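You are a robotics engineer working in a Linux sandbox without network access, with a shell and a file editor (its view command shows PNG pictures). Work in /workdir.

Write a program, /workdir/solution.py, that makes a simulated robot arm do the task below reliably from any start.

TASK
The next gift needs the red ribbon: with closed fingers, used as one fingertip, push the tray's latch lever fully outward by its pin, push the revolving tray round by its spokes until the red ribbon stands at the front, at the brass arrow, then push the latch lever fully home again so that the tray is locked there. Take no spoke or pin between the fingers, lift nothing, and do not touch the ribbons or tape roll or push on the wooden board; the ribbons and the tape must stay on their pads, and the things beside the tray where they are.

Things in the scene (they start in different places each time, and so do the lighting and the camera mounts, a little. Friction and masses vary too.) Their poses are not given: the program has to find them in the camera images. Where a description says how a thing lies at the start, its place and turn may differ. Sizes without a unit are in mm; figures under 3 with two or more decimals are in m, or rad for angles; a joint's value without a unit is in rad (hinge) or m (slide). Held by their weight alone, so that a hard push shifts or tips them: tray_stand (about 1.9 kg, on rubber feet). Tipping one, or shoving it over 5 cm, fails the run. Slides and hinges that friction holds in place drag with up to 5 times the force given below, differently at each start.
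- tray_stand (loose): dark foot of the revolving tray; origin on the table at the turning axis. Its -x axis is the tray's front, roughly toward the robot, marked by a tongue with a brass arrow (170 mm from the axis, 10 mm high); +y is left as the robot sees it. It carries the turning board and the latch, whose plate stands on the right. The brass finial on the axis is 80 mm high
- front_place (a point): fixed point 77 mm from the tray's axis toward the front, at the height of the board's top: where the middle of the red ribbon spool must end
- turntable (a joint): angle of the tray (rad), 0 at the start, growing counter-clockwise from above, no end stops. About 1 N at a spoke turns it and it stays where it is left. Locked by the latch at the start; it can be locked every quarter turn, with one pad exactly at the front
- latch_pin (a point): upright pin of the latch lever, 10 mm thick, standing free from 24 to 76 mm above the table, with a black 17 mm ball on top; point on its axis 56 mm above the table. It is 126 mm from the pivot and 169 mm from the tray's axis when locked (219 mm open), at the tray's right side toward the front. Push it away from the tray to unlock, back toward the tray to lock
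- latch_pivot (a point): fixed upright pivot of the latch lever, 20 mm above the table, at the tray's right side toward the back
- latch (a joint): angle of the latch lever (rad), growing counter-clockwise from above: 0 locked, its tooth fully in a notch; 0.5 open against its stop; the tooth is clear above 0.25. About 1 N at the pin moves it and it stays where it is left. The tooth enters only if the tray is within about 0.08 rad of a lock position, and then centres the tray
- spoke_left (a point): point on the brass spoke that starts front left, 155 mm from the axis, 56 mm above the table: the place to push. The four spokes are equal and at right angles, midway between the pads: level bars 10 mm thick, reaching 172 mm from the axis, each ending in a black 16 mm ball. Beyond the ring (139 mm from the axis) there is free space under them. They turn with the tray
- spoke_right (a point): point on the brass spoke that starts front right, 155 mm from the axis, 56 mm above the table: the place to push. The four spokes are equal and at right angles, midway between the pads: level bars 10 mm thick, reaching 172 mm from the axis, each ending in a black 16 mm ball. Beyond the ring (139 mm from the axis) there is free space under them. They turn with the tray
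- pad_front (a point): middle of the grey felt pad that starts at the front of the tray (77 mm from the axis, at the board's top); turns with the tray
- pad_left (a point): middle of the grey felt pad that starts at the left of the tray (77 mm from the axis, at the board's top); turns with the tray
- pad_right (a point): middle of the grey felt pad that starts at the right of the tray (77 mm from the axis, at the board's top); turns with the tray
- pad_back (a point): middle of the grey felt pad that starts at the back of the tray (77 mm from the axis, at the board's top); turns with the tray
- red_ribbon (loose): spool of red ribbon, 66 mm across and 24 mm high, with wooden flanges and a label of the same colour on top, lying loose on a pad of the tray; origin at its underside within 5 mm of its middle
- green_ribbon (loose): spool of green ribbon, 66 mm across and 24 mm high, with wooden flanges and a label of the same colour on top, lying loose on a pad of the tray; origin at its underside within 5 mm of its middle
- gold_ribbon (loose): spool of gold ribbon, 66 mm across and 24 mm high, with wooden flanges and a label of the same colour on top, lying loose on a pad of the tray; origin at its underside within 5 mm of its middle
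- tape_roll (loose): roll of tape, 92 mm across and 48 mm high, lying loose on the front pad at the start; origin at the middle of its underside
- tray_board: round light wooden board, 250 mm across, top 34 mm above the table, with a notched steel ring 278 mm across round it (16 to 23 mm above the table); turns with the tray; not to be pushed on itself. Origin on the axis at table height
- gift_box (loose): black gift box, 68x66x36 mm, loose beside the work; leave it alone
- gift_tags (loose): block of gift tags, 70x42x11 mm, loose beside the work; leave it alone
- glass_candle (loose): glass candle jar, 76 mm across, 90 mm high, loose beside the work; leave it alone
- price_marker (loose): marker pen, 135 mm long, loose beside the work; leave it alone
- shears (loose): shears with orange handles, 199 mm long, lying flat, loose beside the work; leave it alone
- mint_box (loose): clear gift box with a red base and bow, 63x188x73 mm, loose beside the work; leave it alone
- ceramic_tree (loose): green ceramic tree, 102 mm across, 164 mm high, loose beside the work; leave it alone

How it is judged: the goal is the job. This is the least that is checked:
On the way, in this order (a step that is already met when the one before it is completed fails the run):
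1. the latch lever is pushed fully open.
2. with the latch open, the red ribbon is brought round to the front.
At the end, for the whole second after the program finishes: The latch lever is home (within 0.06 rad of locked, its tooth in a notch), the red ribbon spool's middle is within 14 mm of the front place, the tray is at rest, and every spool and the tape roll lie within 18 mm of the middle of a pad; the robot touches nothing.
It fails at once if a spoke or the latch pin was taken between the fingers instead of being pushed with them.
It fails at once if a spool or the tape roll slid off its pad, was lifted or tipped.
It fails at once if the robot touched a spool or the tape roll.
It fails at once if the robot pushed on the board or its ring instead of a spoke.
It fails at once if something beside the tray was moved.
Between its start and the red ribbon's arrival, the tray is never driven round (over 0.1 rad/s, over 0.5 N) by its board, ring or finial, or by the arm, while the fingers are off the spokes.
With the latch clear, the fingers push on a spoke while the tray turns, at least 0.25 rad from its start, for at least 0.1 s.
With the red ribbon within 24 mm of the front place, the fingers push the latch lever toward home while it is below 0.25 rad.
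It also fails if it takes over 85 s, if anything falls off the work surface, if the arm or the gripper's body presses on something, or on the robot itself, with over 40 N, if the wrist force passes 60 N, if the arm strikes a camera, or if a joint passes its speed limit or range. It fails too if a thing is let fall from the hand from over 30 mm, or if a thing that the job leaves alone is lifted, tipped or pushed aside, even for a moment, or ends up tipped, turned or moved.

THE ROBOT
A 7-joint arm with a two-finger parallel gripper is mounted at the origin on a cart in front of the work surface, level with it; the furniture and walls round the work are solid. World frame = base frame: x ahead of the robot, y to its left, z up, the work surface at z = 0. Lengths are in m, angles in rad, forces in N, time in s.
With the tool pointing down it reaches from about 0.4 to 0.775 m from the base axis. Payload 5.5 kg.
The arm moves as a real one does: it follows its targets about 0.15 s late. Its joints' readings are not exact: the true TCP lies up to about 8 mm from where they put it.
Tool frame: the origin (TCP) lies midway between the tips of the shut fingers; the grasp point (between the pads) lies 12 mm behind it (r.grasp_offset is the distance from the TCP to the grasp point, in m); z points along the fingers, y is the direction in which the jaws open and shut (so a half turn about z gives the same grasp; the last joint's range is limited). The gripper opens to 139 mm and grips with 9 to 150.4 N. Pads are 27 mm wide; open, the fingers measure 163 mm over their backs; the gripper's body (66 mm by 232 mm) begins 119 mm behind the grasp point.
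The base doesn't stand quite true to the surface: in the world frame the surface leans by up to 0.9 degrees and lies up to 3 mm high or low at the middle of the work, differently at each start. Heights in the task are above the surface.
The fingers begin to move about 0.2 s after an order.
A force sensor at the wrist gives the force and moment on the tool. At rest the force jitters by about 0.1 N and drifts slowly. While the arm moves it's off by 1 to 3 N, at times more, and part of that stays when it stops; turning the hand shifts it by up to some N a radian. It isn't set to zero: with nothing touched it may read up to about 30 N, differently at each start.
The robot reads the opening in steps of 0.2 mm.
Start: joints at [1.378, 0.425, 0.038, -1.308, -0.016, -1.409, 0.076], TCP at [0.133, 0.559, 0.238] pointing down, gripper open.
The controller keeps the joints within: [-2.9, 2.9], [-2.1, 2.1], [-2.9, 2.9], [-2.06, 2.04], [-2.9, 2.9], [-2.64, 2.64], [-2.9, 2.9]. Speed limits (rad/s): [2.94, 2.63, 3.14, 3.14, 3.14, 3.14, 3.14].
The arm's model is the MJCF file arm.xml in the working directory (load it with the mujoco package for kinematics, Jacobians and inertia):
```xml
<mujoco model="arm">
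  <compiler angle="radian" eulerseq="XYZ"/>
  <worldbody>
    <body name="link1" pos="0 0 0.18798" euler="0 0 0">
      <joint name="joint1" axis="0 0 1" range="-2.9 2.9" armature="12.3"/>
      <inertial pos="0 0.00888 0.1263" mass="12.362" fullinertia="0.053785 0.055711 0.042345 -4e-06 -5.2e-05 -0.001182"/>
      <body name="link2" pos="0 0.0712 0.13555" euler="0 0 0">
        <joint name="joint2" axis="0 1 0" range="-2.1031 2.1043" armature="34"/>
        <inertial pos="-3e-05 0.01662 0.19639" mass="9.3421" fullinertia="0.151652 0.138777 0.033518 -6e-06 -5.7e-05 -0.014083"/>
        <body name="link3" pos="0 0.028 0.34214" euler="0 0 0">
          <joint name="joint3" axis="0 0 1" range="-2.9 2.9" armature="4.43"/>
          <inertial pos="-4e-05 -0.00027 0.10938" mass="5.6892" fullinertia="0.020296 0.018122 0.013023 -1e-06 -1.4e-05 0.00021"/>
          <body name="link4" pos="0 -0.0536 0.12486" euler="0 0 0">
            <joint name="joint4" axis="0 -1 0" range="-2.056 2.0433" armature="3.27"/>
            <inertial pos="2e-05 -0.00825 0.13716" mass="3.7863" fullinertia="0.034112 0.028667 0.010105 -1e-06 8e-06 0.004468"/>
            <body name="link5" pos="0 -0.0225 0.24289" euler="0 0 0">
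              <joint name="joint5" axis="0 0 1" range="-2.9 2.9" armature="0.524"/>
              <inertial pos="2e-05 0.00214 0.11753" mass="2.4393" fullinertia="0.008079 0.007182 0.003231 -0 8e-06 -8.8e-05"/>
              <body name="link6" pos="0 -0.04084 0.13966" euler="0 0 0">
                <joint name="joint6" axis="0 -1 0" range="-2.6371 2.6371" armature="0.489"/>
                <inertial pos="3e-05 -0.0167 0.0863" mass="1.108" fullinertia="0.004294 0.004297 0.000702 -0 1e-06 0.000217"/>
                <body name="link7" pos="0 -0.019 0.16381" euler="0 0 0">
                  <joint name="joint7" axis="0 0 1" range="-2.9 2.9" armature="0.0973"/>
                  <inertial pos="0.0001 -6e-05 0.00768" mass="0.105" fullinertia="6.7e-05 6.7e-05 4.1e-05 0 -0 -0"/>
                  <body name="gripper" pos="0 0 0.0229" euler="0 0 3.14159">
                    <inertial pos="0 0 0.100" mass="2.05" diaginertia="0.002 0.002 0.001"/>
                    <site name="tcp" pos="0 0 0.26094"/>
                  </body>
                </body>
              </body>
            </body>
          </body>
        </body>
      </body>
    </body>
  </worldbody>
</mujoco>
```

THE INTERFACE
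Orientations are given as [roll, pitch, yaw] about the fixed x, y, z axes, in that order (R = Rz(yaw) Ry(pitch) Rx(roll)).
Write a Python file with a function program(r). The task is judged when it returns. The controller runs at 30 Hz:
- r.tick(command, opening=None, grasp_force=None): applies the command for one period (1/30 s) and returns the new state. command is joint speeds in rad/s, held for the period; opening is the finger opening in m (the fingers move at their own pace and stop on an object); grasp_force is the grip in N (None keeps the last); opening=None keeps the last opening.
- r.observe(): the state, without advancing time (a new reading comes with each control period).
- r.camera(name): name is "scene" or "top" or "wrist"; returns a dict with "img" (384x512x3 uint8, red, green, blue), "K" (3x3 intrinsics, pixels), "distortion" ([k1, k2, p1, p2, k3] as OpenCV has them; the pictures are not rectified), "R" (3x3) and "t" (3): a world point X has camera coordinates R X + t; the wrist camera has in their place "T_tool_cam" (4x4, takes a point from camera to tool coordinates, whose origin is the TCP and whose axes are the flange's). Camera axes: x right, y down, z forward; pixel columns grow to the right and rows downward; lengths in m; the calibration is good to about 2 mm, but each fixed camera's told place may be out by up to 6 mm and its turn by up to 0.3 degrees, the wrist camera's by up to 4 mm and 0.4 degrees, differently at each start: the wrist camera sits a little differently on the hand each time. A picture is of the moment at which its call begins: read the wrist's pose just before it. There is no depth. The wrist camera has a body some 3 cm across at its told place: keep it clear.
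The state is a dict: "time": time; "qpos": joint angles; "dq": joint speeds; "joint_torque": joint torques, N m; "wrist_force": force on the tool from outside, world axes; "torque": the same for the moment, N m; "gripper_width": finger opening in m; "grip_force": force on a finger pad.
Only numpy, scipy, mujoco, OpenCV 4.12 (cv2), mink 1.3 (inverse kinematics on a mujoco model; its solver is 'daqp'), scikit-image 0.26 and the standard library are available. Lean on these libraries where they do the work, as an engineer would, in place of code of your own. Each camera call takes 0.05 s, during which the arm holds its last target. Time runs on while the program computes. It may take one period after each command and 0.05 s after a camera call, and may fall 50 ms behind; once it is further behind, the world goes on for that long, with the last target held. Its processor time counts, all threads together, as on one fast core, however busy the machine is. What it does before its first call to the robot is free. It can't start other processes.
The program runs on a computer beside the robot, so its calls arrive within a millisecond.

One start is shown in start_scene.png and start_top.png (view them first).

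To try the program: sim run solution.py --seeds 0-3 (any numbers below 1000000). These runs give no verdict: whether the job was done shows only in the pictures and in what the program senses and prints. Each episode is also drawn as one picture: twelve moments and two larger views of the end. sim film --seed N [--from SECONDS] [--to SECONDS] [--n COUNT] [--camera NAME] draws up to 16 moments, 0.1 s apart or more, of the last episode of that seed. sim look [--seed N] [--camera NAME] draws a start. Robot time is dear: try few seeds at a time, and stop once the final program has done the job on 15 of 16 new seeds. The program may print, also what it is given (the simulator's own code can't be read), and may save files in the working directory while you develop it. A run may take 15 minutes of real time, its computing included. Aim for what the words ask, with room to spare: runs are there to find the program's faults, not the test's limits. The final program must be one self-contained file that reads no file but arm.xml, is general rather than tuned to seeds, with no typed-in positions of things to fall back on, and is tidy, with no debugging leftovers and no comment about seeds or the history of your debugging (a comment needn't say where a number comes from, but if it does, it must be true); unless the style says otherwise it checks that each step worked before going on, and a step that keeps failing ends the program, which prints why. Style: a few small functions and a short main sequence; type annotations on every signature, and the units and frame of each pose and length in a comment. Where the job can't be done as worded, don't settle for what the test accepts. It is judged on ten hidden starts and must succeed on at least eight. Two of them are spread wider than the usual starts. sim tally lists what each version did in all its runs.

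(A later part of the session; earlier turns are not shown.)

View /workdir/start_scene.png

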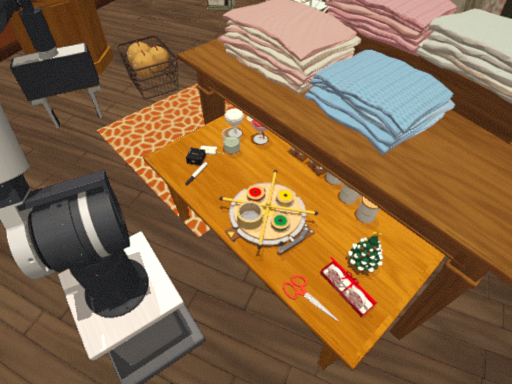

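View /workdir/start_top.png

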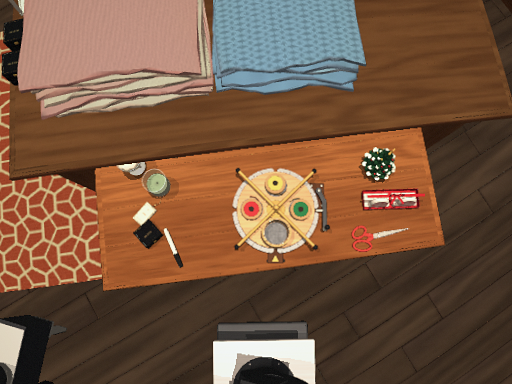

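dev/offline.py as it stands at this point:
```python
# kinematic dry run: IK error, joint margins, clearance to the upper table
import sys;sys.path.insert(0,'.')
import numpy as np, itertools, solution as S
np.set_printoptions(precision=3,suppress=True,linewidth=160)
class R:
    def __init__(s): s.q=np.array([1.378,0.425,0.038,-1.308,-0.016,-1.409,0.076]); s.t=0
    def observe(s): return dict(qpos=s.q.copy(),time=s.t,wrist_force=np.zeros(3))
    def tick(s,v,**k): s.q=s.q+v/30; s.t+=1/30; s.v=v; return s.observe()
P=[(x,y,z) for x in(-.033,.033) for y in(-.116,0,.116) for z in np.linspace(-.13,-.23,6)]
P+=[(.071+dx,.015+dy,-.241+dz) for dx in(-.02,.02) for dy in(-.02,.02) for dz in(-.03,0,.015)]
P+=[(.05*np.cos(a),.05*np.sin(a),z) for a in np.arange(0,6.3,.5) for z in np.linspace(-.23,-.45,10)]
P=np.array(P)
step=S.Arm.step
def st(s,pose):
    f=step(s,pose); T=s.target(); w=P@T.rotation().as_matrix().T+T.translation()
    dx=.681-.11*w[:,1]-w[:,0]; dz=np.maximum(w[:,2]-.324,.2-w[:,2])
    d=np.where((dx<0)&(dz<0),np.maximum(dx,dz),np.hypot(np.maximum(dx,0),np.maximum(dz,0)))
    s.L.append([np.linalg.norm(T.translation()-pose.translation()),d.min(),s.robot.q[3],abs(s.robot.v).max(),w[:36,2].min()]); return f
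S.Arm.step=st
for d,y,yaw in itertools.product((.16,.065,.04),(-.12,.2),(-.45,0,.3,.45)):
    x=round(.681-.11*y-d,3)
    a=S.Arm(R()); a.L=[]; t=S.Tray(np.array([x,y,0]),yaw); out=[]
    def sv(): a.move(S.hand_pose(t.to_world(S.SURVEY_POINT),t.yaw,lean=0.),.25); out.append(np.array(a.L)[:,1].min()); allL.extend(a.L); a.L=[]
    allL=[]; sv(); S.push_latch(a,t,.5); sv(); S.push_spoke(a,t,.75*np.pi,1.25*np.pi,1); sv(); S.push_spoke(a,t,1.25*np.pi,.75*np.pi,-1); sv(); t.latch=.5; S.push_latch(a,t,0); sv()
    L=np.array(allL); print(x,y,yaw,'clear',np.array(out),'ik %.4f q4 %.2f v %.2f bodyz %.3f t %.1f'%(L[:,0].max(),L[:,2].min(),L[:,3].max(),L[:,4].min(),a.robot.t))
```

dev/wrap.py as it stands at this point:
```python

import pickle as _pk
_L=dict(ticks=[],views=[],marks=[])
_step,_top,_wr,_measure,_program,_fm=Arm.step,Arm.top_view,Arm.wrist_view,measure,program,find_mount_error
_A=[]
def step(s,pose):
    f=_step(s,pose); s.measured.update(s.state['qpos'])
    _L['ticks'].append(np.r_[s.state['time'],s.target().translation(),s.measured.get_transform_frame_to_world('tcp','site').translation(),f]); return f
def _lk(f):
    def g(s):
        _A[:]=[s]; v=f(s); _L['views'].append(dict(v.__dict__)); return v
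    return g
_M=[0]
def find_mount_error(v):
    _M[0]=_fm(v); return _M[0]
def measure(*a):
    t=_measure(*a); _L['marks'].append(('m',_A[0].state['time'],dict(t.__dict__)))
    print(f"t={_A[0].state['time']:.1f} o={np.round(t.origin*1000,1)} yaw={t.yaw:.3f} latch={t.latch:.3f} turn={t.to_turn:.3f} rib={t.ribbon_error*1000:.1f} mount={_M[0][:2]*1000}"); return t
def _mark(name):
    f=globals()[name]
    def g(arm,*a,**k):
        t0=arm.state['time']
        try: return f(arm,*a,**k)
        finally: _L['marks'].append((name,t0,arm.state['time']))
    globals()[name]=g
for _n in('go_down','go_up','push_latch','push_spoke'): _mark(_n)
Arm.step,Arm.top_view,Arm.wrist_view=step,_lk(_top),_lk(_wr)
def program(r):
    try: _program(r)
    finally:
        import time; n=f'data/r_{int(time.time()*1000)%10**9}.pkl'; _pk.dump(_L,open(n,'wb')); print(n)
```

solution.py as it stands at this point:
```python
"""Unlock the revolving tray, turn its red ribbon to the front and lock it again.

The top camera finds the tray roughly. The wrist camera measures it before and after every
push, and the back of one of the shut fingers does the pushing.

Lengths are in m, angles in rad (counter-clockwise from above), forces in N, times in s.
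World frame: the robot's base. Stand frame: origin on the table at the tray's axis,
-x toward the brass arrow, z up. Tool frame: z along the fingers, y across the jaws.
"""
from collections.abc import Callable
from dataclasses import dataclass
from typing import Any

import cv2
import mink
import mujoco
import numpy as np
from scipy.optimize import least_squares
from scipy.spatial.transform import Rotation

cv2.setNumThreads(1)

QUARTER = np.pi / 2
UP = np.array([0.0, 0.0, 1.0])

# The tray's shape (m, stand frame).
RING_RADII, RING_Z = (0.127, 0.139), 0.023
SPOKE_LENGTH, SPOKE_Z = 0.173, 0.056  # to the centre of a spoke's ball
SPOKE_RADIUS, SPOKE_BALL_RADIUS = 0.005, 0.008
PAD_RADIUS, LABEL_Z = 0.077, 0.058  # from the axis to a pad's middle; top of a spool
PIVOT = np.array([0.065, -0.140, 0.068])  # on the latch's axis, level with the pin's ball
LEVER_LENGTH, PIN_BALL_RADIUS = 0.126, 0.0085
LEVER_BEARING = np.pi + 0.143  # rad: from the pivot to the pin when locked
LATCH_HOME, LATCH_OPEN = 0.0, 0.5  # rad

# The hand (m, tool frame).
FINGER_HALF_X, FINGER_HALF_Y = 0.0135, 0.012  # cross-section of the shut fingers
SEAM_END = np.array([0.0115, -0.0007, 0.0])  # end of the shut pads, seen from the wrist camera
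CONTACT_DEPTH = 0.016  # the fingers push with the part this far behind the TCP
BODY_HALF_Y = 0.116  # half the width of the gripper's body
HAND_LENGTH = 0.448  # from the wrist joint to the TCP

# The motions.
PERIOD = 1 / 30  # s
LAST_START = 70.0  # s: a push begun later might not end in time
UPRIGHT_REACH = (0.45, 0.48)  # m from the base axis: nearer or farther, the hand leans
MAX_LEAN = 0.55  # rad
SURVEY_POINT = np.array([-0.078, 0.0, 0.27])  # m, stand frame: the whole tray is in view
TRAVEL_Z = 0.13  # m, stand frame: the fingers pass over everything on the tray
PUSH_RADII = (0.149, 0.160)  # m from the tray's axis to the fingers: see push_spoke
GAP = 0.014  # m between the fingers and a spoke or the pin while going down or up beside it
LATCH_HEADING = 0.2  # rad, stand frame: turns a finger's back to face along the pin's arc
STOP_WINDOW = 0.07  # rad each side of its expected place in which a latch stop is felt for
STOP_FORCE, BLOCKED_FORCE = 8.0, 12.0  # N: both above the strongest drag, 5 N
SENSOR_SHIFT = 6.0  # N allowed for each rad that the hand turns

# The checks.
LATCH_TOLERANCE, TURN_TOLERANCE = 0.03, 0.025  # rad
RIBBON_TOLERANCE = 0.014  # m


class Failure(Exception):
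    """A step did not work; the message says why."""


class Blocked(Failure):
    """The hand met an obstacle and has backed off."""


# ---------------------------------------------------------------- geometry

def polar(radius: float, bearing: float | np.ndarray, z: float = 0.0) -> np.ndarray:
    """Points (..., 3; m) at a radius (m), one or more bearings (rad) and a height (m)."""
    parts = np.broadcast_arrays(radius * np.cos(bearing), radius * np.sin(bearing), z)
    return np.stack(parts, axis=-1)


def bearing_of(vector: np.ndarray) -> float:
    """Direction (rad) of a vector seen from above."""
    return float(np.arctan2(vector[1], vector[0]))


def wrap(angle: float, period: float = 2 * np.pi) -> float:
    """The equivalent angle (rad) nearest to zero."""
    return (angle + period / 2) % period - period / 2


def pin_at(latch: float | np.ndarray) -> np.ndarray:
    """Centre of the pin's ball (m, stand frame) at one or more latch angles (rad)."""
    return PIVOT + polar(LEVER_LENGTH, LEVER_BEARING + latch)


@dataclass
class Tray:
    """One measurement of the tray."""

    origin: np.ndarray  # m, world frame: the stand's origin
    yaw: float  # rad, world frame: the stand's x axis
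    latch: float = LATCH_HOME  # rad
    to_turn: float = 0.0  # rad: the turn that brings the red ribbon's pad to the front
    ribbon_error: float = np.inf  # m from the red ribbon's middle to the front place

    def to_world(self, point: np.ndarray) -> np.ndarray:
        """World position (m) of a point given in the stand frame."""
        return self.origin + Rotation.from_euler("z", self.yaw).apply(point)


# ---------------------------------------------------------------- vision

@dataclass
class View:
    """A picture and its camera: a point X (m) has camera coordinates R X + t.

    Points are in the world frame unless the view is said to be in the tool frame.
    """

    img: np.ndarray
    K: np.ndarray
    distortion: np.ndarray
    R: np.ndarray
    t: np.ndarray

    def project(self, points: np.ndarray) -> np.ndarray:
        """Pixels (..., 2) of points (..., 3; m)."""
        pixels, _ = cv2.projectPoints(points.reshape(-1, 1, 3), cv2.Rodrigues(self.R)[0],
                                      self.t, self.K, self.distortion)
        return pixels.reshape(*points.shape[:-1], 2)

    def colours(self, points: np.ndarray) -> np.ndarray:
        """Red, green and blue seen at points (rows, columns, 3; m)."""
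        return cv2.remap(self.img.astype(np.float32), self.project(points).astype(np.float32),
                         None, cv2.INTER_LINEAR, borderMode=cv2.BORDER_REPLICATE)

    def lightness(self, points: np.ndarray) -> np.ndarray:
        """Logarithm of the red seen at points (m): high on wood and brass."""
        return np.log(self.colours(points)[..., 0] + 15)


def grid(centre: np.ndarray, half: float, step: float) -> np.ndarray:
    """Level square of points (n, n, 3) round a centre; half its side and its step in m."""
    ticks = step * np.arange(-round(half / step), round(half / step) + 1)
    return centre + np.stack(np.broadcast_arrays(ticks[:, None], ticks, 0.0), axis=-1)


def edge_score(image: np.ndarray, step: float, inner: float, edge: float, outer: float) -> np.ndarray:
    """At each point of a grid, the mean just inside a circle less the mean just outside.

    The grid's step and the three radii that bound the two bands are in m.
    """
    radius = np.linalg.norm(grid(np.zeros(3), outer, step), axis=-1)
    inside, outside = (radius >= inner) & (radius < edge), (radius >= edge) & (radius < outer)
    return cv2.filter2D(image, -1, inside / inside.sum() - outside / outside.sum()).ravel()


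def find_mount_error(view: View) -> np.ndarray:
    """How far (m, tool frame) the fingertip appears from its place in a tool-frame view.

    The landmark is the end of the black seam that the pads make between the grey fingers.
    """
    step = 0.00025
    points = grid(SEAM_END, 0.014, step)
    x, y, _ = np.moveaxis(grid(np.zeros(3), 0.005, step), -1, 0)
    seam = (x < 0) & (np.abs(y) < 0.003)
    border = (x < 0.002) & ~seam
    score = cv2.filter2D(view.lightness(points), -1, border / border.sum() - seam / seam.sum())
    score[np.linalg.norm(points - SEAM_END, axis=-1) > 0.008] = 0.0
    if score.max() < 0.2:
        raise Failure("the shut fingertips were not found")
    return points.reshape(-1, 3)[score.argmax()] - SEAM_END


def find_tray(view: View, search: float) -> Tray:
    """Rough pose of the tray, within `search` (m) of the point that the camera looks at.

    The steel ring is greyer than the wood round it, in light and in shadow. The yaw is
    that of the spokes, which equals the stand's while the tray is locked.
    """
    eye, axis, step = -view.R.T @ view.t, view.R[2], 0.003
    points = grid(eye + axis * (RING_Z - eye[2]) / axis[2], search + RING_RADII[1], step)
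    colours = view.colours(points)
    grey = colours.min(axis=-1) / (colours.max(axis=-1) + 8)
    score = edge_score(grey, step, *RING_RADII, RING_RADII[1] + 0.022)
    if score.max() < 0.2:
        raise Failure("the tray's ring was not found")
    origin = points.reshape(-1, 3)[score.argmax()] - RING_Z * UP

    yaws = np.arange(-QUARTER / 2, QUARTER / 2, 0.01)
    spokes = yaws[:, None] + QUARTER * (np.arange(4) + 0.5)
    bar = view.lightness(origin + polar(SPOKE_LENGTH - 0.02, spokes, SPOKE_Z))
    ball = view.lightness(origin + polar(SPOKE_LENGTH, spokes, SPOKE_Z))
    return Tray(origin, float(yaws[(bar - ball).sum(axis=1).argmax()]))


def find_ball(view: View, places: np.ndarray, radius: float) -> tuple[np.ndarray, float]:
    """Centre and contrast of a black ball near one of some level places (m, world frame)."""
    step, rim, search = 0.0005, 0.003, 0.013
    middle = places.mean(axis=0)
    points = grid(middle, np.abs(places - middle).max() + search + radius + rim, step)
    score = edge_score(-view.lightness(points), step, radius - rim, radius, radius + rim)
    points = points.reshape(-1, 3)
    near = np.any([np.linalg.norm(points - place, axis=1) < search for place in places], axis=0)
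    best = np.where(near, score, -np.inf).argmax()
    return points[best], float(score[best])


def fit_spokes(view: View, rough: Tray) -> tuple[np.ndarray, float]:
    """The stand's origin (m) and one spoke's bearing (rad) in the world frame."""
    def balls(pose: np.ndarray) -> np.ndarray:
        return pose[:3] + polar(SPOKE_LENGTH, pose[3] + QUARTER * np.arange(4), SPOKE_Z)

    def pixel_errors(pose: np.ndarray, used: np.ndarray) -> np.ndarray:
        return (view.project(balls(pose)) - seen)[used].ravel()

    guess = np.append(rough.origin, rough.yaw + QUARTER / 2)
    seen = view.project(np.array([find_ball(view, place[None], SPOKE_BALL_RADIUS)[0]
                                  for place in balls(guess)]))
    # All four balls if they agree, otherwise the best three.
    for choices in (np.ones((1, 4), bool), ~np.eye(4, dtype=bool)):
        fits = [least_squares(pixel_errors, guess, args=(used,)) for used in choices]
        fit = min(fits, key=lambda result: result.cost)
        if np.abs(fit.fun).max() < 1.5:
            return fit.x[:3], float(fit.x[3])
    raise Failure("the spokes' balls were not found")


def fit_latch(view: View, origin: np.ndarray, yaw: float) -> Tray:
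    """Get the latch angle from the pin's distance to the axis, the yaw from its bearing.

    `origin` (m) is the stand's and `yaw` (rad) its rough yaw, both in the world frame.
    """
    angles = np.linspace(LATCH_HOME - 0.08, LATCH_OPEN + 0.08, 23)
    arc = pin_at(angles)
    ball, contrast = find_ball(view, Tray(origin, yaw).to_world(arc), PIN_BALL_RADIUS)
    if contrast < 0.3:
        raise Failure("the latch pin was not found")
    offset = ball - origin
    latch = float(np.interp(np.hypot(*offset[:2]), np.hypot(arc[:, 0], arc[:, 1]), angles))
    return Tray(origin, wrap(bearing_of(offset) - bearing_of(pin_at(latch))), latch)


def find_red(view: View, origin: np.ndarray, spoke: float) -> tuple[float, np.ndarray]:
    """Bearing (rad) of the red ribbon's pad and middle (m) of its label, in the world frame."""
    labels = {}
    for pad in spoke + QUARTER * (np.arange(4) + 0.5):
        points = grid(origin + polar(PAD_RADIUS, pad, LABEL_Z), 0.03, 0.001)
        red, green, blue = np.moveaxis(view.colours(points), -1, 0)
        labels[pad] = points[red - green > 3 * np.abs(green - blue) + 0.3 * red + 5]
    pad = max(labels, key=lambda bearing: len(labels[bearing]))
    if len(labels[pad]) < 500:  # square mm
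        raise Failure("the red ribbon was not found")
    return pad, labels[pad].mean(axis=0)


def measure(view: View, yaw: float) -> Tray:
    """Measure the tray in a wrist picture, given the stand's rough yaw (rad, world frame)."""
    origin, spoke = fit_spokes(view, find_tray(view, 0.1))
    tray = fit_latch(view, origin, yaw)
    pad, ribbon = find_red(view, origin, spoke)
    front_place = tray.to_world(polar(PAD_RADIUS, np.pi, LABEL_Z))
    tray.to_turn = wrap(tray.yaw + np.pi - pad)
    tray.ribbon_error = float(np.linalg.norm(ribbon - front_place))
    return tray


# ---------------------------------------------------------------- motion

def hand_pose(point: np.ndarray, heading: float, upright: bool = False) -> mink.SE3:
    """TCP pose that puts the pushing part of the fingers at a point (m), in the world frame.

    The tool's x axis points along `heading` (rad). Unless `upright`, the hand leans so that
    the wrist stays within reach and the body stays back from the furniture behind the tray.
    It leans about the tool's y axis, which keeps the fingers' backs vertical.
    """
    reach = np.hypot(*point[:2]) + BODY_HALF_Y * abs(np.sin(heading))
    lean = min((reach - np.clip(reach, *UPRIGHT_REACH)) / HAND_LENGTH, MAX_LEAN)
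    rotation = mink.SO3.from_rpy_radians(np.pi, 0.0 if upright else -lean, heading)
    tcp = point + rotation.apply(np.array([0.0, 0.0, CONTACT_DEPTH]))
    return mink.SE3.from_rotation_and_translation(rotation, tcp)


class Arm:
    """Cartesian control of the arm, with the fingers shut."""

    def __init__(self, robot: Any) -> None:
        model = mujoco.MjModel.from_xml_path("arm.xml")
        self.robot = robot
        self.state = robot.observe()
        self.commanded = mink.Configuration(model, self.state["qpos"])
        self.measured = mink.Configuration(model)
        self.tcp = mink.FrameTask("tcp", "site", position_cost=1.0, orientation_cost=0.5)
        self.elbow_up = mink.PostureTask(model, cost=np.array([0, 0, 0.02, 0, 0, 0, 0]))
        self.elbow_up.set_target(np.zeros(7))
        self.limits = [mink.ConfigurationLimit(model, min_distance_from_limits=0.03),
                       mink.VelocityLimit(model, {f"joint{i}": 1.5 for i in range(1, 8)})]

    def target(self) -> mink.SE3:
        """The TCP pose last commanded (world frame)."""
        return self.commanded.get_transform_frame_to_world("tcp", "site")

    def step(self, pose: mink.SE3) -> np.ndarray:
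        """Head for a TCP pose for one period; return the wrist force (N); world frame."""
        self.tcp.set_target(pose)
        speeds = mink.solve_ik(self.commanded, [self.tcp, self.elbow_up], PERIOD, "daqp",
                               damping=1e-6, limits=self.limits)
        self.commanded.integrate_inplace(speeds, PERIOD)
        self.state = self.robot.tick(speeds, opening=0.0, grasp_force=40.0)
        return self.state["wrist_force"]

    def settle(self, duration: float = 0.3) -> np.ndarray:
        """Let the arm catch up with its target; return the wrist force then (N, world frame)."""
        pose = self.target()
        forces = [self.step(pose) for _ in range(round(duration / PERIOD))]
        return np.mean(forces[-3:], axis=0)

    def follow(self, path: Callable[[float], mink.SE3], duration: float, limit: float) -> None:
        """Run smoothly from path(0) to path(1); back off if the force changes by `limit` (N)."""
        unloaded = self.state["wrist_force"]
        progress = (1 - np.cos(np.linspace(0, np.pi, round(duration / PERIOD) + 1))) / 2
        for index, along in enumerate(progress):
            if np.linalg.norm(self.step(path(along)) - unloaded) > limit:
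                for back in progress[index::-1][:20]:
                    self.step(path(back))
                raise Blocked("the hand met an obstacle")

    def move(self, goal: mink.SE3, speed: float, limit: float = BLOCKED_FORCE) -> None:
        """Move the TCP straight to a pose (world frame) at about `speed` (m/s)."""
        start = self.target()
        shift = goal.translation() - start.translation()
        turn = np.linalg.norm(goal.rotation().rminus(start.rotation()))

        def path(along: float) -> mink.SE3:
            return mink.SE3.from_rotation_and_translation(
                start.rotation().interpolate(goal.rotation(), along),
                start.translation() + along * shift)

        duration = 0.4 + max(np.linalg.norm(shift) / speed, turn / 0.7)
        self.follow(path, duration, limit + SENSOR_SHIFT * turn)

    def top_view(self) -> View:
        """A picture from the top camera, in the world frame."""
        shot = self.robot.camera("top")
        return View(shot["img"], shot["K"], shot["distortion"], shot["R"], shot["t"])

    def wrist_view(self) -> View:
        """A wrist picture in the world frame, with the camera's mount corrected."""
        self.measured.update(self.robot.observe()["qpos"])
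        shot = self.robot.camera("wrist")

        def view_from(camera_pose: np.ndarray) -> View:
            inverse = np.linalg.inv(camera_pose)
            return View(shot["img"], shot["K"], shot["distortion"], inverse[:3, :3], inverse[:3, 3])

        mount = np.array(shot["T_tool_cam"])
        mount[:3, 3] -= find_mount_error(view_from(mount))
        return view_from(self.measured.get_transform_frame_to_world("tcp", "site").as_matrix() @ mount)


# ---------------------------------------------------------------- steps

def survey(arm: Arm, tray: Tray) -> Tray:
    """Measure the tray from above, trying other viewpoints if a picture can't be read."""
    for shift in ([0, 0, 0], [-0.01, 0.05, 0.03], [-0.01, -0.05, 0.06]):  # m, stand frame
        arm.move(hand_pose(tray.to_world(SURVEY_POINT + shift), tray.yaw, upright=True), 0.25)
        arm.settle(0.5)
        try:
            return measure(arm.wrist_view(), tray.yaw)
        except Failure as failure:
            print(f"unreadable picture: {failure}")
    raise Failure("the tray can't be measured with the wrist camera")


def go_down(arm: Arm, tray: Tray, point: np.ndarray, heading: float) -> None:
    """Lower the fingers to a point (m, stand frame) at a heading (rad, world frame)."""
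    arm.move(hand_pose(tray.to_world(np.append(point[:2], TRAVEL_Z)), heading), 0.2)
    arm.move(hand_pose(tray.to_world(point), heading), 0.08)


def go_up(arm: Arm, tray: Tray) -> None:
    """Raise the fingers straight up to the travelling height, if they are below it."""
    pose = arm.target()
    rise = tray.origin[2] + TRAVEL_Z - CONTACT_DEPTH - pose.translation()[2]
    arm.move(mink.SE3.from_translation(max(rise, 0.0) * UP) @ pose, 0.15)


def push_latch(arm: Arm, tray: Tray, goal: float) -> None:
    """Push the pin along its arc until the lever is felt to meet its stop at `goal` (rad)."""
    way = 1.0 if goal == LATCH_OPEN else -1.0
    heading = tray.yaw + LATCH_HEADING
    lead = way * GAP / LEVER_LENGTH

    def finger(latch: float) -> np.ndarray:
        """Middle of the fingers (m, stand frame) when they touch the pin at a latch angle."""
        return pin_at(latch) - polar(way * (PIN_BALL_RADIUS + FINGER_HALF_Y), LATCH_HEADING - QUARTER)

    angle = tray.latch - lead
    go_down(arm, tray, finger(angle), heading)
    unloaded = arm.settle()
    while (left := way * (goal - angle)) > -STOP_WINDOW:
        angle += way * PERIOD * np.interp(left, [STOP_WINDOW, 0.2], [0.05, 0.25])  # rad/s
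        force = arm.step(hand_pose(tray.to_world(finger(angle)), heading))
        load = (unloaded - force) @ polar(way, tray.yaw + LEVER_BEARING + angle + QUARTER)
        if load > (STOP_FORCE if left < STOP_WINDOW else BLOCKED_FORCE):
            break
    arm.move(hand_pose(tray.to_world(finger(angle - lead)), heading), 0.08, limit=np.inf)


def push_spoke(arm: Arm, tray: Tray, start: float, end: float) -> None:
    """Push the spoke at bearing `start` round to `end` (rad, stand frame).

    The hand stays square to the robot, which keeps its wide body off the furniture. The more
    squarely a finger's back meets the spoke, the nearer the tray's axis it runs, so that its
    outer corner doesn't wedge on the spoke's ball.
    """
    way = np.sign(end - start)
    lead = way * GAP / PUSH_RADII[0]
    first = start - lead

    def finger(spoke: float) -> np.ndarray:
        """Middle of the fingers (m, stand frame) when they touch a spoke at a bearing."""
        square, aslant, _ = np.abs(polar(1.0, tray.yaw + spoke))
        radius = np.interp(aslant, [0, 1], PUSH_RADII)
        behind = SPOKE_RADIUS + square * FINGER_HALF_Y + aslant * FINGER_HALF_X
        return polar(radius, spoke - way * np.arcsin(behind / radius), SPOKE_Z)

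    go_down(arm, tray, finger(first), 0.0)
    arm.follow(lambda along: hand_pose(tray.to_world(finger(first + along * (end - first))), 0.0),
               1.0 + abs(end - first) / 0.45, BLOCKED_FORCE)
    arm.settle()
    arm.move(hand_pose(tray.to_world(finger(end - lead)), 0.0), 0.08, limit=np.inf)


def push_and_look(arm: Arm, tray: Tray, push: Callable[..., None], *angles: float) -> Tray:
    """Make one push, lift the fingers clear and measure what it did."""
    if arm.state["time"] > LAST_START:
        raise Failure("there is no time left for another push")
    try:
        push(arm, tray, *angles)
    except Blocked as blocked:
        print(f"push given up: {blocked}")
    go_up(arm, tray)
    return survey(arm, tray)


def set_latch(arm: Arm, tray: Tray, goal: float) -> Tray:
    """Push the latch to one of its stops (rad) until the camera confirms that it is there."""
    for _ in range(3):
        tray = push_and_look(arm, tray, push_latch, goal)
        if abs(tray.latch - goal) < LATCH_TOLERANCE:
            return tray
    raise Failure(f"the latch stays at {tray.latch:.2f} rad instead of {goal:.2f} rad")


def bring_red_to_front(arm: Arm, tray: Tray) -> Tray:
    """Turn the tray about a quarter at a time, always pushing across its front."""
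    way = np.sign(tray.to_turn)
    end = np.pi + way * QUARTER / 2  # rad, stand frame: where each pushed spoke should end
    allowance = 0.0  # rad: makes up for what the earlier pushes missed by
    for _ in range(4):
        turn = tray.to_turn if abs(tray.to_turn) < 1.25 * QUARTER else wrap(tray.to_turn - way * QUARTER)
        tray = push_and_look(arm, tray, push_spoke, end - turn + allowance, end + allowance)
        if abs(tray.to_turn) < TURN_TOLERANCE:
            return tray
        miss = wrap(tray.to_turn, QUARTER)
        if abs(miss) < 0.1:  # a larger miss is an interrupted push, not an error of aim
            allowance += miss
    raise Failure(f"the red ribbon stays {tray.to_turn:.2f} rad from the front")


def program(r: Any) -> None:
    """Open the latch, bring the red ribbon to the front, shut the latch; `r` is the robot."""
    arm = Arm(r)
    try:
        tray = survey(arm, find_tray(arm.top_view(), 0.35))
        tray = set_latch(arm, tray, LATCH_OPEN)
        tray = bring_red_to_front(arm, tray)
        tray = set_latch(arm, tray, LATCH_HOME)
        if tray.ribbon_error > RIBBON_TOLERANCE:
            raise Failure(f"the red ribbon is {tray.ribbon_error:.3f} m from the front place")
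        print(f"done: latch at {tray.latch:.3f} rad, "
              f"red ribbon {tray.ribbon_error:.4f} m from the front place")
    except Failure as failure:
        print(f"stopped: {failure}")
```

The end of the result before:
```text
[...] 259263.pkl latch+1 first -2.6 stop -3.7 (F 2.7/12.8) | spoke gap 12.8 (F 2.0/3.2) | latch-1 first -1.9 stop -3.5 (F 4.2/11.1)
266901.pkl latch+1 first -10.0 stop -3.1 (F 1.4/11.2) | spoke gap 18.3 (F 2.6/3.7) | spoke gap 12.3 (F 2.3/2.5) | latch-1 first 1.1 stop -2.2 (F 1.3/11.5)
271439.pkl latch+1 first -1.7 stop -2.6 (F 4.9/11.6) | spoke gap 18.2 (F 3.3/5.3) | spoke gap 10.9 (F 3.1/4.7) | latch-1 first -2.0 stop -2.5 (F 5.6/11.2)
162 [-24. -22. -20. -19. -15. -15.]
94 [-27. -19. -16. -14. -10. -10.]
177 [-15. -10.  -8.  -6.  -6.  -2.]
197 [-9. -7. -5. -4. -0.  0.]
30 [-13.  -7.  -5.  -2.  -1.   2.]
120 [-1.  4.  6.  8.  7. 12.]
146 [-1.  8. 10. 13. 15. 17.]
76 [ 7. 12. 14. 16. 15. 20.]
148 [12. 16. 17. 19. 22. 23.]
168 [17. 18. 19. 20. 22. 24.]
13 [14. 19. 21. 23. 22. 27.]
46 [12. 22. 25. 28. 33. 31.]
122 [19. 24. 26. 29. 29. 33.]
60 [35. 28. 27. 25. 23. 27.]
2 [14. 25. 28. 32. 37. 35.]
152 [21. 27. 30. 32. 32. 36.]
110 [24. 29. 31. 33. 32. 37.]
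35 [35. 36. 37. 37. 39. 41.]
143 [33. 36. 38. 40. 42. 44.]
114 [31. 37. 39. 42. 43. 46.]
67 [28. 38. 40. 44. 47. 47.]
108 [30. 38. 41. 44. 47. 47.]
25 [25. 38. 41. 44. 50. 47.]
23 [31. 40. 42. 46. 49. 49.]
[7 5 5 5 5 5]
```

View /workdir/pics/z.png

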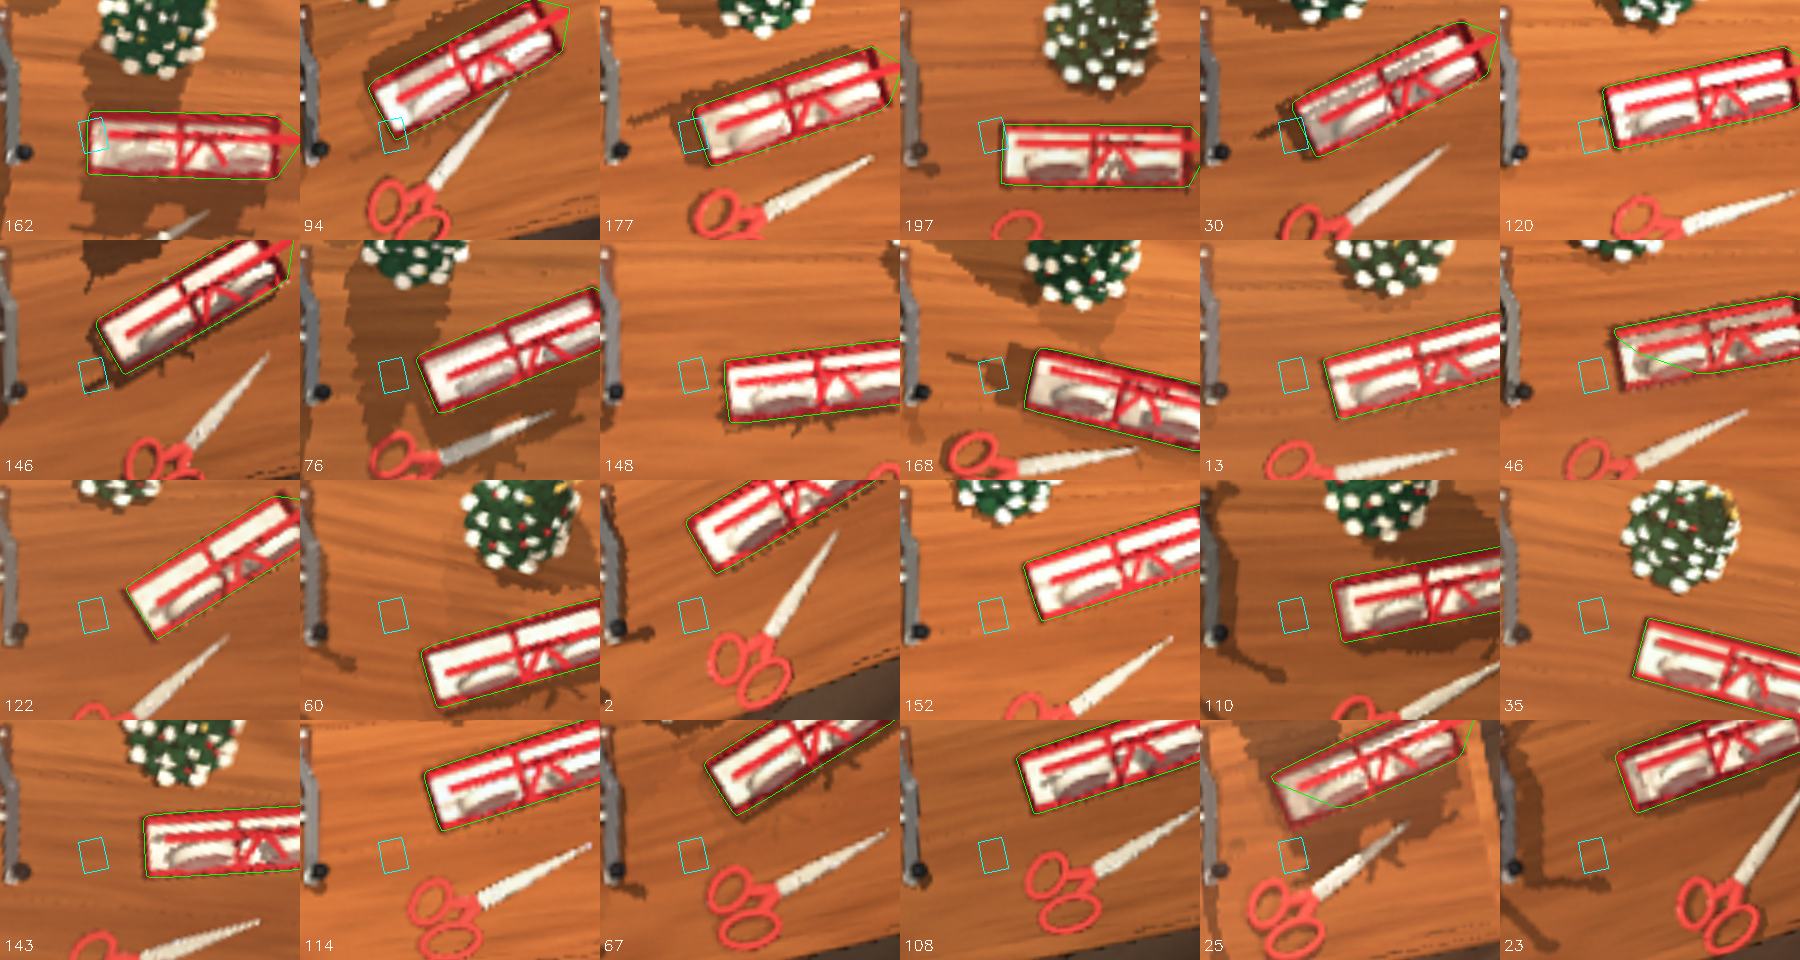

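```bash
cd /workdir; cat > dev/col.py <<'E'
import sys;sys.path.insert(0,'.')
import solution as S,pickle,glob,numpy as np,cv2
ims=[]
for f in sorted(glob.glob('data/p1_*')): d=pickle.load(open(f,'rb')); ims+=[d['w1']['img']]
for f in sorted(glob.glob('data/r_*'))+sorted(glob.glob('data/old/r_*'))[:1]: d=pickle.load(open(f,'rb')); ims+=[d['views'][1]['img']]
o=[]
for im in ims:
    im=im[:250,290:]; r,g,b=np.moveaxis(im.astype(float),-1,0)
    h=np.clip(((g-b)/(r-np.minimum(g,b)+5)+.2)/.6,0,1); vis=cv2.applyColorMap((h*255).astype(np.uint8),cv2.COLORMAP_JET); vis[(r-g<.4*r+8)]=0
    m=(g-b<.03*r)&(r-g>.4*r+8)
    o.append(np.vstack([im[...,::-1],vis,np.dstack([m*255]*3).astype(np.uint8)]))
cv2.imwrite('pics/z.png',np.hstack(o))
E
python dev/col.py
```

View /workdir/pics/z.png

```text
/workdir/dev/col.py:9: RuntimeWarning: divide by zero encountered in divide
  h=np.clip(((g-b)/(r-np.minimum(g,b)+5)+.2)/.6,0,1); vis=cv2.applyColorMap((h*255).astype(np.uint8),cv2.COLORMAP_JET); vis[(r-g<.4*r+8)]=0
/workdir/dev/col.py:9: RuntimeWarning: invalid value encountered in divide
  h=np.clip(((g-b)/(r-np.minimum(g,b)+5)+.2)/.6,0,1); vis=cv2.applyColorMap((h*255).astype(np.uint8),cv2.COLORMAP_JET); vis[(r-g<.4*r+8)]=0
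/workdir/dev/col.py:9: RuntimeWarning: invalid value encountered in cast
  h=np.clip(((g-b)/(r-np.minimum(g,b)+5)+.2)/.6,0,1); vis=cv2.applyColorMap((h*255).astype(np.uint8),cv2.COLORMAP_JET); vis[(r-g<.4*r+8)]=0
```

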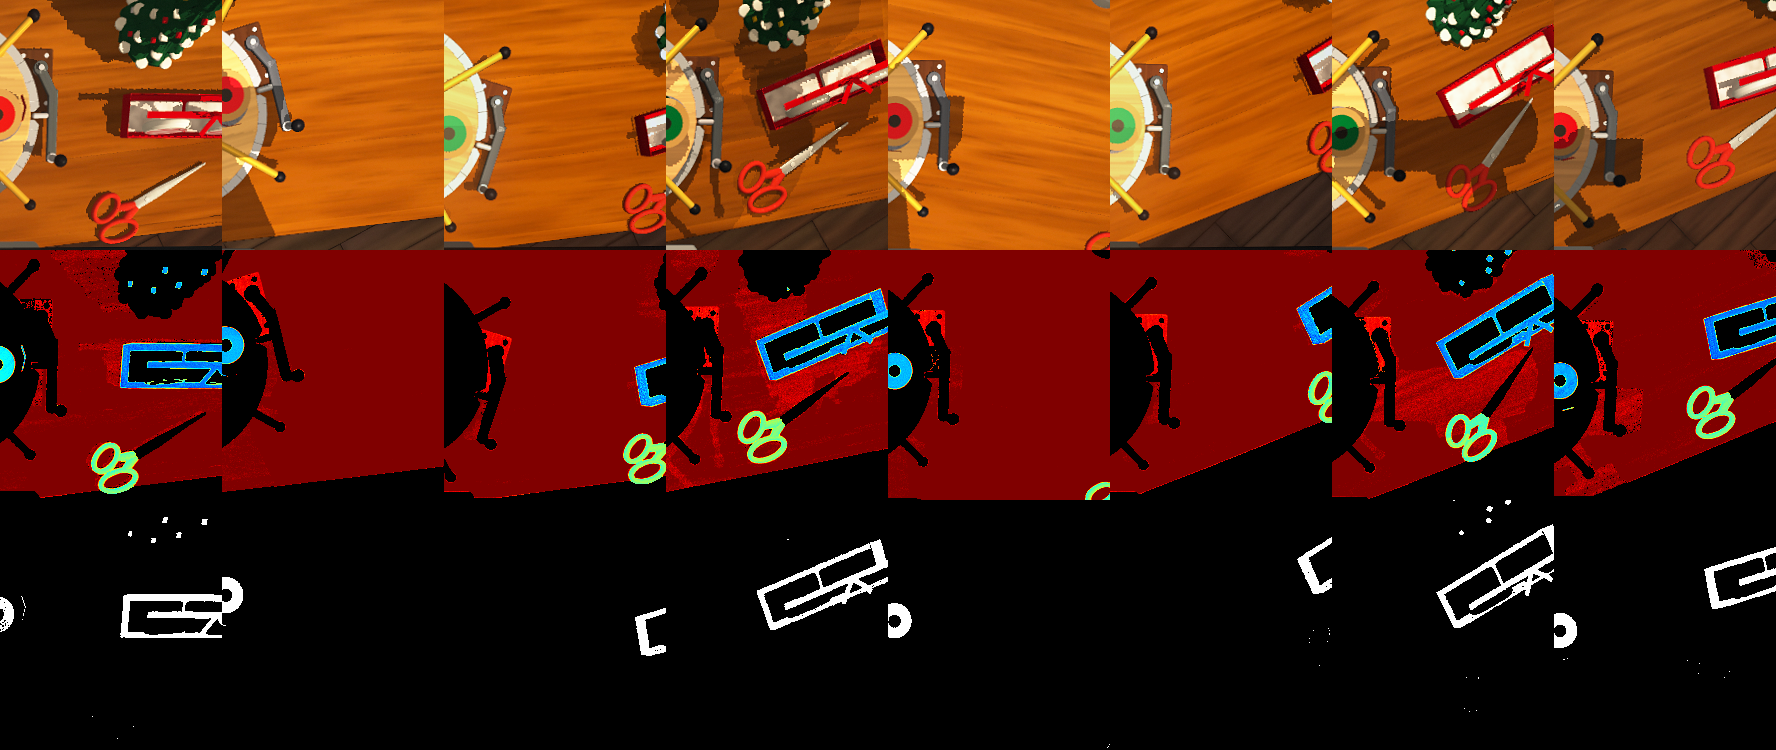

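```bash
cd /workdir; python - <<'E'
s=open('solution.py').read()
def rep(a,b):
    global s
    assert s.count(a)==1,(a,s.count(a)); s=s.replace(a,b)
rep("FINGER_HALF_X, FINGER_HALF_Y = 0.0135, 0.012 ","FINGER_HALF_X, FINGER_HALF_Y = 0.0135, 0.0125 ")
rep("from dataclasses import dataclass","from dataclasses import dataclass, field")
rep("from scipy.spatial.transform import Rotation\n","from scipy.spatial.transform import Rotation\nfrom skimage.morphology import remove_small_objects\n") if 0 else None
rep('''UPRIGHT_REACH = (0.45, 0.48)  # m from the base axis: nearer or farther, the hand leans
''','''NEAR_RADIUS, FAR_X = 0.45, 0.47  # m, world frame: nearer the base or farther ahead, the hand leans
''')
rep('''    reach = np.hypot(*point[:2]) + BODY_HALF_Y * abs(np.sin(heading))
    lean = min((reach - np.clip(reach, *UPRIGHT_REACH)) / HAND_LENGTH, MAX_LEAN)
''','''    too_far = max(point[0] + BODY_HALF_Y * abs(np.sin(heading)) - FAR_X, 0.0)
    too_near = max(NEAR_RADIUS - np.hypot(*point[:2]), 0.0)
    lean = min((too_far - too_near) / HAND_LENGTH, MAX_LEAN)
''')
rep('''STOP_WINDOW =''','''TIGHTEST_GAP, TIGHTEST_SETBACK = 0.003, 0.008  # m: the approach to a pin crowded by the box
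BOX_MARGIN = 0.012  # m: the fingers keep this far from the gift box where there is room
STOP_WINDOW =''')
rep('''@dataclass
class Tray:''','''@dataclass
class Approach:
    """How the fingers come at the latch pin."""

    goal: float  # rad: the latch stop to push it to
    gap: float = GAP  # m from the pin while going down or up
    setback: float = 0.0  # m toward the tray's front from centred on the pin

    @property
    def way(self) -> float:
        """+1 for opening, -1 for shutting."""
        return 1.0 if self.goal == LATCH_OPEN else -1.0

    def finger(self, latch: float, gap: float = 0.0) -> np.ndarray:
        """Middle of the fingers (m, stand frame) at a gap (m) from the pin at an angle (rad)."""
        behind = self.way * (PIN_BALL_RADIUS + FINGER_HALF_Y + gap)
        return (pin_at(latch) - polar(behind, LATCH_HEADING - QUARTER)
                - polar(self.setback, LATCH_HEADING))


@dataclass
class Tray:''')
rep('''    ribbon_error: float = np.inf  # m from the red ribbon's middle to the front place
''','''    ribbon_error: float = np.inf  # m from the red ribbon's middle to the front place
    box: np.ndarray = field(default_factory=lambda: np.empty((0, 3)))  # m, stand frame: its base
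''')
rep('''def measure(''','''def find_box(view: View, tray: Tray) -> np.ndarray:
    """Points (m, stand frame) of the clear gift box's base that lie near the open pin.

    The base is crimson: unlike the wood and the shears' handles it is no greener than blue.
    """
    points = grid(pin_at(LATCH_OPEN) * [1, 1, 0], 0.08, 0.001)
    colours = view.colours(tray.to_world(points.reshape(-1, 3)).reshape(points.shape))
    red, green, blue = np.moveaxis(cv2.blur(colours, (3, 3)), -1, 0)
    crimson = (green - blue < 0.02 * red) & (red - green > 0.4 * red + 8)
    solid = cv2.morphologyEx(crimson.astype(np.uint8), cv2.MORPH_OPEN, np.ones((3, 3)))
    return points[solid > 0]


def measure(''')
rep('''    return tray


# ---------------------------------------------------------------- motion''','''    tray.box = find_box(view, tray)
    return tray


# ---------------------------------------------------------------- motion''')
rep('''        self.tcp = mink''','''        self.last_touch = np.zeros(3)  # m, world frame: the fingers at the end of a latch push
        self.view_shift = np.zeros(3)  # m, world frame: makes the wrist camera agree with touch
        self.tcp = mink''')
rep('''    def step(self''','''    def pose(self) -> mink.SE3:
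        """The TCP pose by the joints' latest readings (world frame)."""
        self.measured.update(self.robot.observe()["qpos"])
        return self.measured.get_transform_frame_to_world("tcp", "site")

    def step(self''')
rep('''        self.measured.update(self.robot.observe()["qpos"])
        shot = self''','''        tool = mink.SE3.from_translation(self.view_shift) @ self.pose()
        shot = self''')
rep('''self.measured.get_transform_frame_to_world("tcp", "site").as_matrix() @ mount''','tool.as_matrix() @ mount')
rep('''def go_down(arm: Arm, tray: Tray, point: np.ndarray, heading: float) -> None:
    """Lower the fingers to a point (m, stand frame) at a heading (rad, world frame)."""
''','''def plan_shutting(tray: Tray) -> Approach:
    """The roomiest approach behind the open pin that keeps the fingers off the gift box."""
    half = np.array([FINGER_HALF_X + 0.003, FINGER_HALF_Y])  # m, with room for the hand's lean
    for squeeze in np.linspace(0, 1, 12):
        approach = Approach(LATCH_HOME, GAP + squeeze * (TIGHTEST_GAP - GAP), squeeze * TIGHTEST_SETBACK)
        offsets = tray.box - approach.finger(LATCH_OPEN, approach.gap)
        beyond = np.abs(offsets @ polar(1.0, LATCH_HEADING - np.array([0, QUARTER])).T) - half
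        clearance = np.linalg.norm(np.maximum(beyond, 0), axis=1).min(initial=np.inf)
        if clearance > BOX_MARGIN:
            break
    if clearance == 0:
        raise Failure("the gift box leaves no room for the fingers behind the open latch pin")
    return approach


def go_down(arm: Arm, tray: Tray, point: np.ndarray, heading: float, gap: float = GAP) -> None:
    """Lower the fingers to a point (m, stand frame) at a heading (rad, world frame).

    The narrower the gap (m) that they pass through, the slower they go.
    """
''')
rep("heading), 0.08)\n\n\ndef go_up","heading), 4 * gap)\n\n\ndef go_up")
a=s.index("def push_latch(");b=s.index("def push_spoke(")
s=s[:a]+'''def push_latch(arm: Arm, tray: Tray, approach: Approach) -> None:
    """Push the pin along its arc until the lever is felt to meet its stop."""
    way, angle, heading = approach.way, tray.latch, tray.yaw + LATCH_HEADING

    def pose(gap: float = 0.0) -> mink.SE3:
        return hand_pose(tray.to_world(approach.finger(angle, gap)), heading)

    go_down(arm, tray, approach.finger(angle, approach.gap), heading, approach.gap)
    unloaded = arm.settle()
    arm.move(pose(), 0.05)
    while (left := way * (approach.goal - angle)) > -STOP_WINDOW:
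        angle += way * PERIOD * np.interp(left, [STOP_WINDOW, 0.2], [0.05, 0.25])  # rad/s
        along_arc = polar(way, tray.yaw + LEVER_BEARING + angle + QUARTER)
        load = (unloaded - arm.step(pose())) @ along_arc
        if load > (STOP_FORCE if left < STOP_WINDOW else BLOCKED_FORCE):
            break
    arm.last_touch = arm.pose().translation()
    arm.move(pose(approach.gap + 0.002), 0.08, limit=np.inf)


'''+s[b:]
rep("push: Callable[..., None], *angles: float)","push: Callable[..., None], *details: Any)")
rep("push(arm, tray, *angles)","push(arm, tray, *details)")
a=s.index("def set_latch(");b=s.index("def bring_red")
s=s[:a]+'''def set_latch(arm: Arm, tray: Tray, approach: Approach) -> Tray:
    """Push the latch to one of its stops until the camera confirms that it is there."""
    for _ in range(3):
        tray = push_and_look(arm, tray, push_latch, approach)
        if abs(tray.latch - approach.goal) < LATCH_TOLERANCE:
            return tray
    raise Failure(f"the latch stays at {tray.latch:.2f} rad instead of {approach.goal:.2f} rad")


def open_latch(arm: Arm, tray: Tray) -> Tray:
    """Open the latch, then line the wrist camera up sideways with where the pin was felt."""
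    approach = Approach(LATCH_OPEN)
    tray = set_latch(arm, tray, approach)
    outward = polar(1.0, tray.yaw + LATCH_HEADING - QUARTER)
    error = (arm.last_touch - tray.to_world(approach.finger(tray.latch))) @ outward
    if abs(error) < GAP / 2:  # m: anything larger was not a touch of the pin at its stop
        arm.view_shift = error * outward
        tray.origin += arm.view_shift
    return tray


'''+s[b:]
rep('''        tray = set_latch(arm, tray, LATCH_OPEN)
''','''        shutting = plan_shutting(tray)
        tray = open_latch(arm, tray)
''')
rep("set_latch(arm, tray, LATCH_HOME)","set_latch(arm, tray, shutting)")
open('solution.py','w').write(s)
s=open('dev/offline.py').read()
s=s.replace("S.push_latch(a,t,.5); sv(); S.push_spoke(a,t,.75*np.pi,1.25*np.pi,1); sv(); S.push_spoke(a,t,1.25*np.pi,.75*np.pi,-1); sv(); t.latch=.5; S.push_latch(a,t,0); sv()","U=lambda:(S.go_up(a,t),sv()); S.push_latch(a,t,S.Approach(.5)); U(); S.push_spoke(a,t,.75*np.pi,1.25*np.pi); U(); S.push_spoke(a,t,1.25*np.pi,.75*np.pi); U(); t.latch=.5; S.push_latch(a,t,S.Approach(0.)); U()").replace("lean=0.","upright=True")
open('dev/offline.py','w').write(s)
s=open('dev/wrap.py').read()
s=s.replace("def program(r):","""_ps=plan_shutting
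def plan_shutting(t):
    a=_ps(t); print(a,len(t.box)); return a
def program(r):""").replace("print(n)","print(n,'shift',np.round(_A[0].view_shift*1000,1))").replace("dict(t.__dict__)","{**t.__dict__,'origin':t.origin.copy()}")
open('dev/wrap.py','w').write(s)
E
python dev/offline.py; python - <<'E'
import sys;sys.path.insert(0,'.')
import solution as S,pickle,glob
for f in sorted(glob.glob('data/r_*')):
    D=pickle.load(open(f,'rb')); t=S.measure(S.View(**D['views'][1]),S.find_tray(S.View(**D['views'][0]),.35).yaw); print(f,len(t.box),S.plan_shutting(t))
E
```

```text
0.534 -0.12 -0.45 clear [0.149 0.149 0.091 0.126 0.149] ik 0.0002 q4 -1.98 v 1.13 bodyz 0.165 t 49.1
0.534 -0.12 0 clear [0.202 0.148 0.135 0.161 0.15 ] ik 0.0002 q4 -1.98 v 1.13 bodyz 0.165 t 49.3
0.534 -0.12 0.3 clear [0.192 0.117 0.155 0.137 0.106] ik 0.0002 q4 -1.98 v 1.13 bodyz 0.162 t 49.3
0.534 -0.12 0.45 clear [0.175 0.081 0.157 0.126 0.064] ik 0.0002 q4 -1.98 v 1.13 bodyz 0.154 t 49.3
0.499 0.2 -0.45 clear [0.149 0.149 0.074 0.125 0.149] ik 0.0002 q4 -1.97 v 1.13 bodyz 0.164 t 48.8
0.499 0.2 0 clear [0.201 0.131 0.135 0.149 0.133] ik 0.0002 q4 -1.97 v 1.13 bodyz 0.164 t 48.2
0.499 0.2 0.3 clear [0.192 0.108 0.155 0.125 0.098] ik 0.0002 q4 -2.01 v 1.13 bodyz 0.164 t 48.2
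0.499 0.2 0.45 clear [0.174 0.073 0.146 0.109 0.056] ik 0.0002 q4 -2.01 v 1.16 bodyz 0.160 t 48.2
0.629 -0.12 -0.45 clear [0.073 0.068 0.043 0.063 0.07 ] ik 0.0002 q4 -1.92 v 1.13 bodyz 0.154 t 49.3
0.629 -0.12 0 clear [0.114 0.1   0.078 0.105 0.103] ik 0.0002 q4 -1.91 v 1.13 bodyz 0.163 t 49.4
0.629 -0.12 0.3 clear [0.106 0.048 0.099 0.089 0.031] ik 0.0003 q4 -1.90 v 1.25 bodyz 0.148 t 49.5
0.629 -0.12 0.45 clear [ 0.091  0.005  0.091  0.078 -0.024] ik 0.0003 q4 -1.90 v 1.20 bodyz 0.148 t 49.5
0.594 0.2 -0.45 clear [0.073 0.066 0.025 0.055 0.069] ik 0.0002 q4 -1.97 v 1.13 bodyz 0.159 t 48.8
0.594 0.2 0 clear [0.114 0.082 0.06  0.089 0.085] ik 0.0002 q4 -1.95 v 1.13 bodyz 0.166 t 48.3
0.594 0.2 0.3 clear [0.106 0.039 0.082 0.071 0.026] ik 0.0003 q4 -1.95 v 1.34 bodyz 0.152 t 48.4
0.594 0.2 0.45 clear [ 0.091  0.004  0.086  0.06  -0.024] ik 0.0006 q4 -1.91 v 1.50 bodyz 0.148 t 48.4
0.654 -0.12 -0.45 clear [0.062 0.049 0.024 0.043 0.052] ik 0.0002 q4 -1.93 v 1.13 bodyz 0.150 t 49.4
0.654 -0.12 0 clear [0.094 0.088 0.065 0.088 0.089] ik 0.0002 q4 -1.91 v 1.13 bodyz 0.160 t 49.5
0.654 -0.12 0.3 clear [0.087 0.027 0.084 0.076 0.006] ik 0.0003 q4 -1.91 v 1.30 bodyz 0.148 t 49.5
0.654 -0.12 0.45 clear [ 0.074 -0.02   0.071  0.064 -0.047] ik 0.0003 q4 -1.90 v 1.23 bodyz 0.148 t 49.6
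0.619 0.2 -0.45 clear [0.062 0.047 0.013 0.04  0.05 ] ik 0.0002 q4 -1.98 v 1.13 bodyz 0.156 t 48.8
0.619 0.2 0 clear [0.094 0.07  0.048 0.075 0.073] ik 0.0002 q4 -1.95 v 1.13 bodyz 0.164 t 48.4
0.619 0.2 0.3 clear [0.087 0.021 0.069 0.058 0.006] ik 0.0004 q4 -1.93 v 1.50 bodyz 0.148 t 48.5
0.619 0.2 0.45 clear [ 0.074 -0.02   0.07   0.048 -0.047] ik 0.0006 q4 -1.92 v 1.50 bodyz 0.148 t 48.5
data/r_215255692.pkl 1118 Approach(goal=0.0, gap=np.float64(0.003000000000000001), setback=np.float64(0.008))
data/r_215259263.pkl 0 Approach(goal=0.0, gap=np.float64(0.014), setback=np.float64(0.0))
data/r_215266901.pkl 0 Approach(goal=0.0, gap=np.float64(0.014), setback=np.float64(0.0))
data/r_215271439.pkl 787 Approach(goal=0.0, gap=np.float64(0.014), setback=np.float64(0.0))
```

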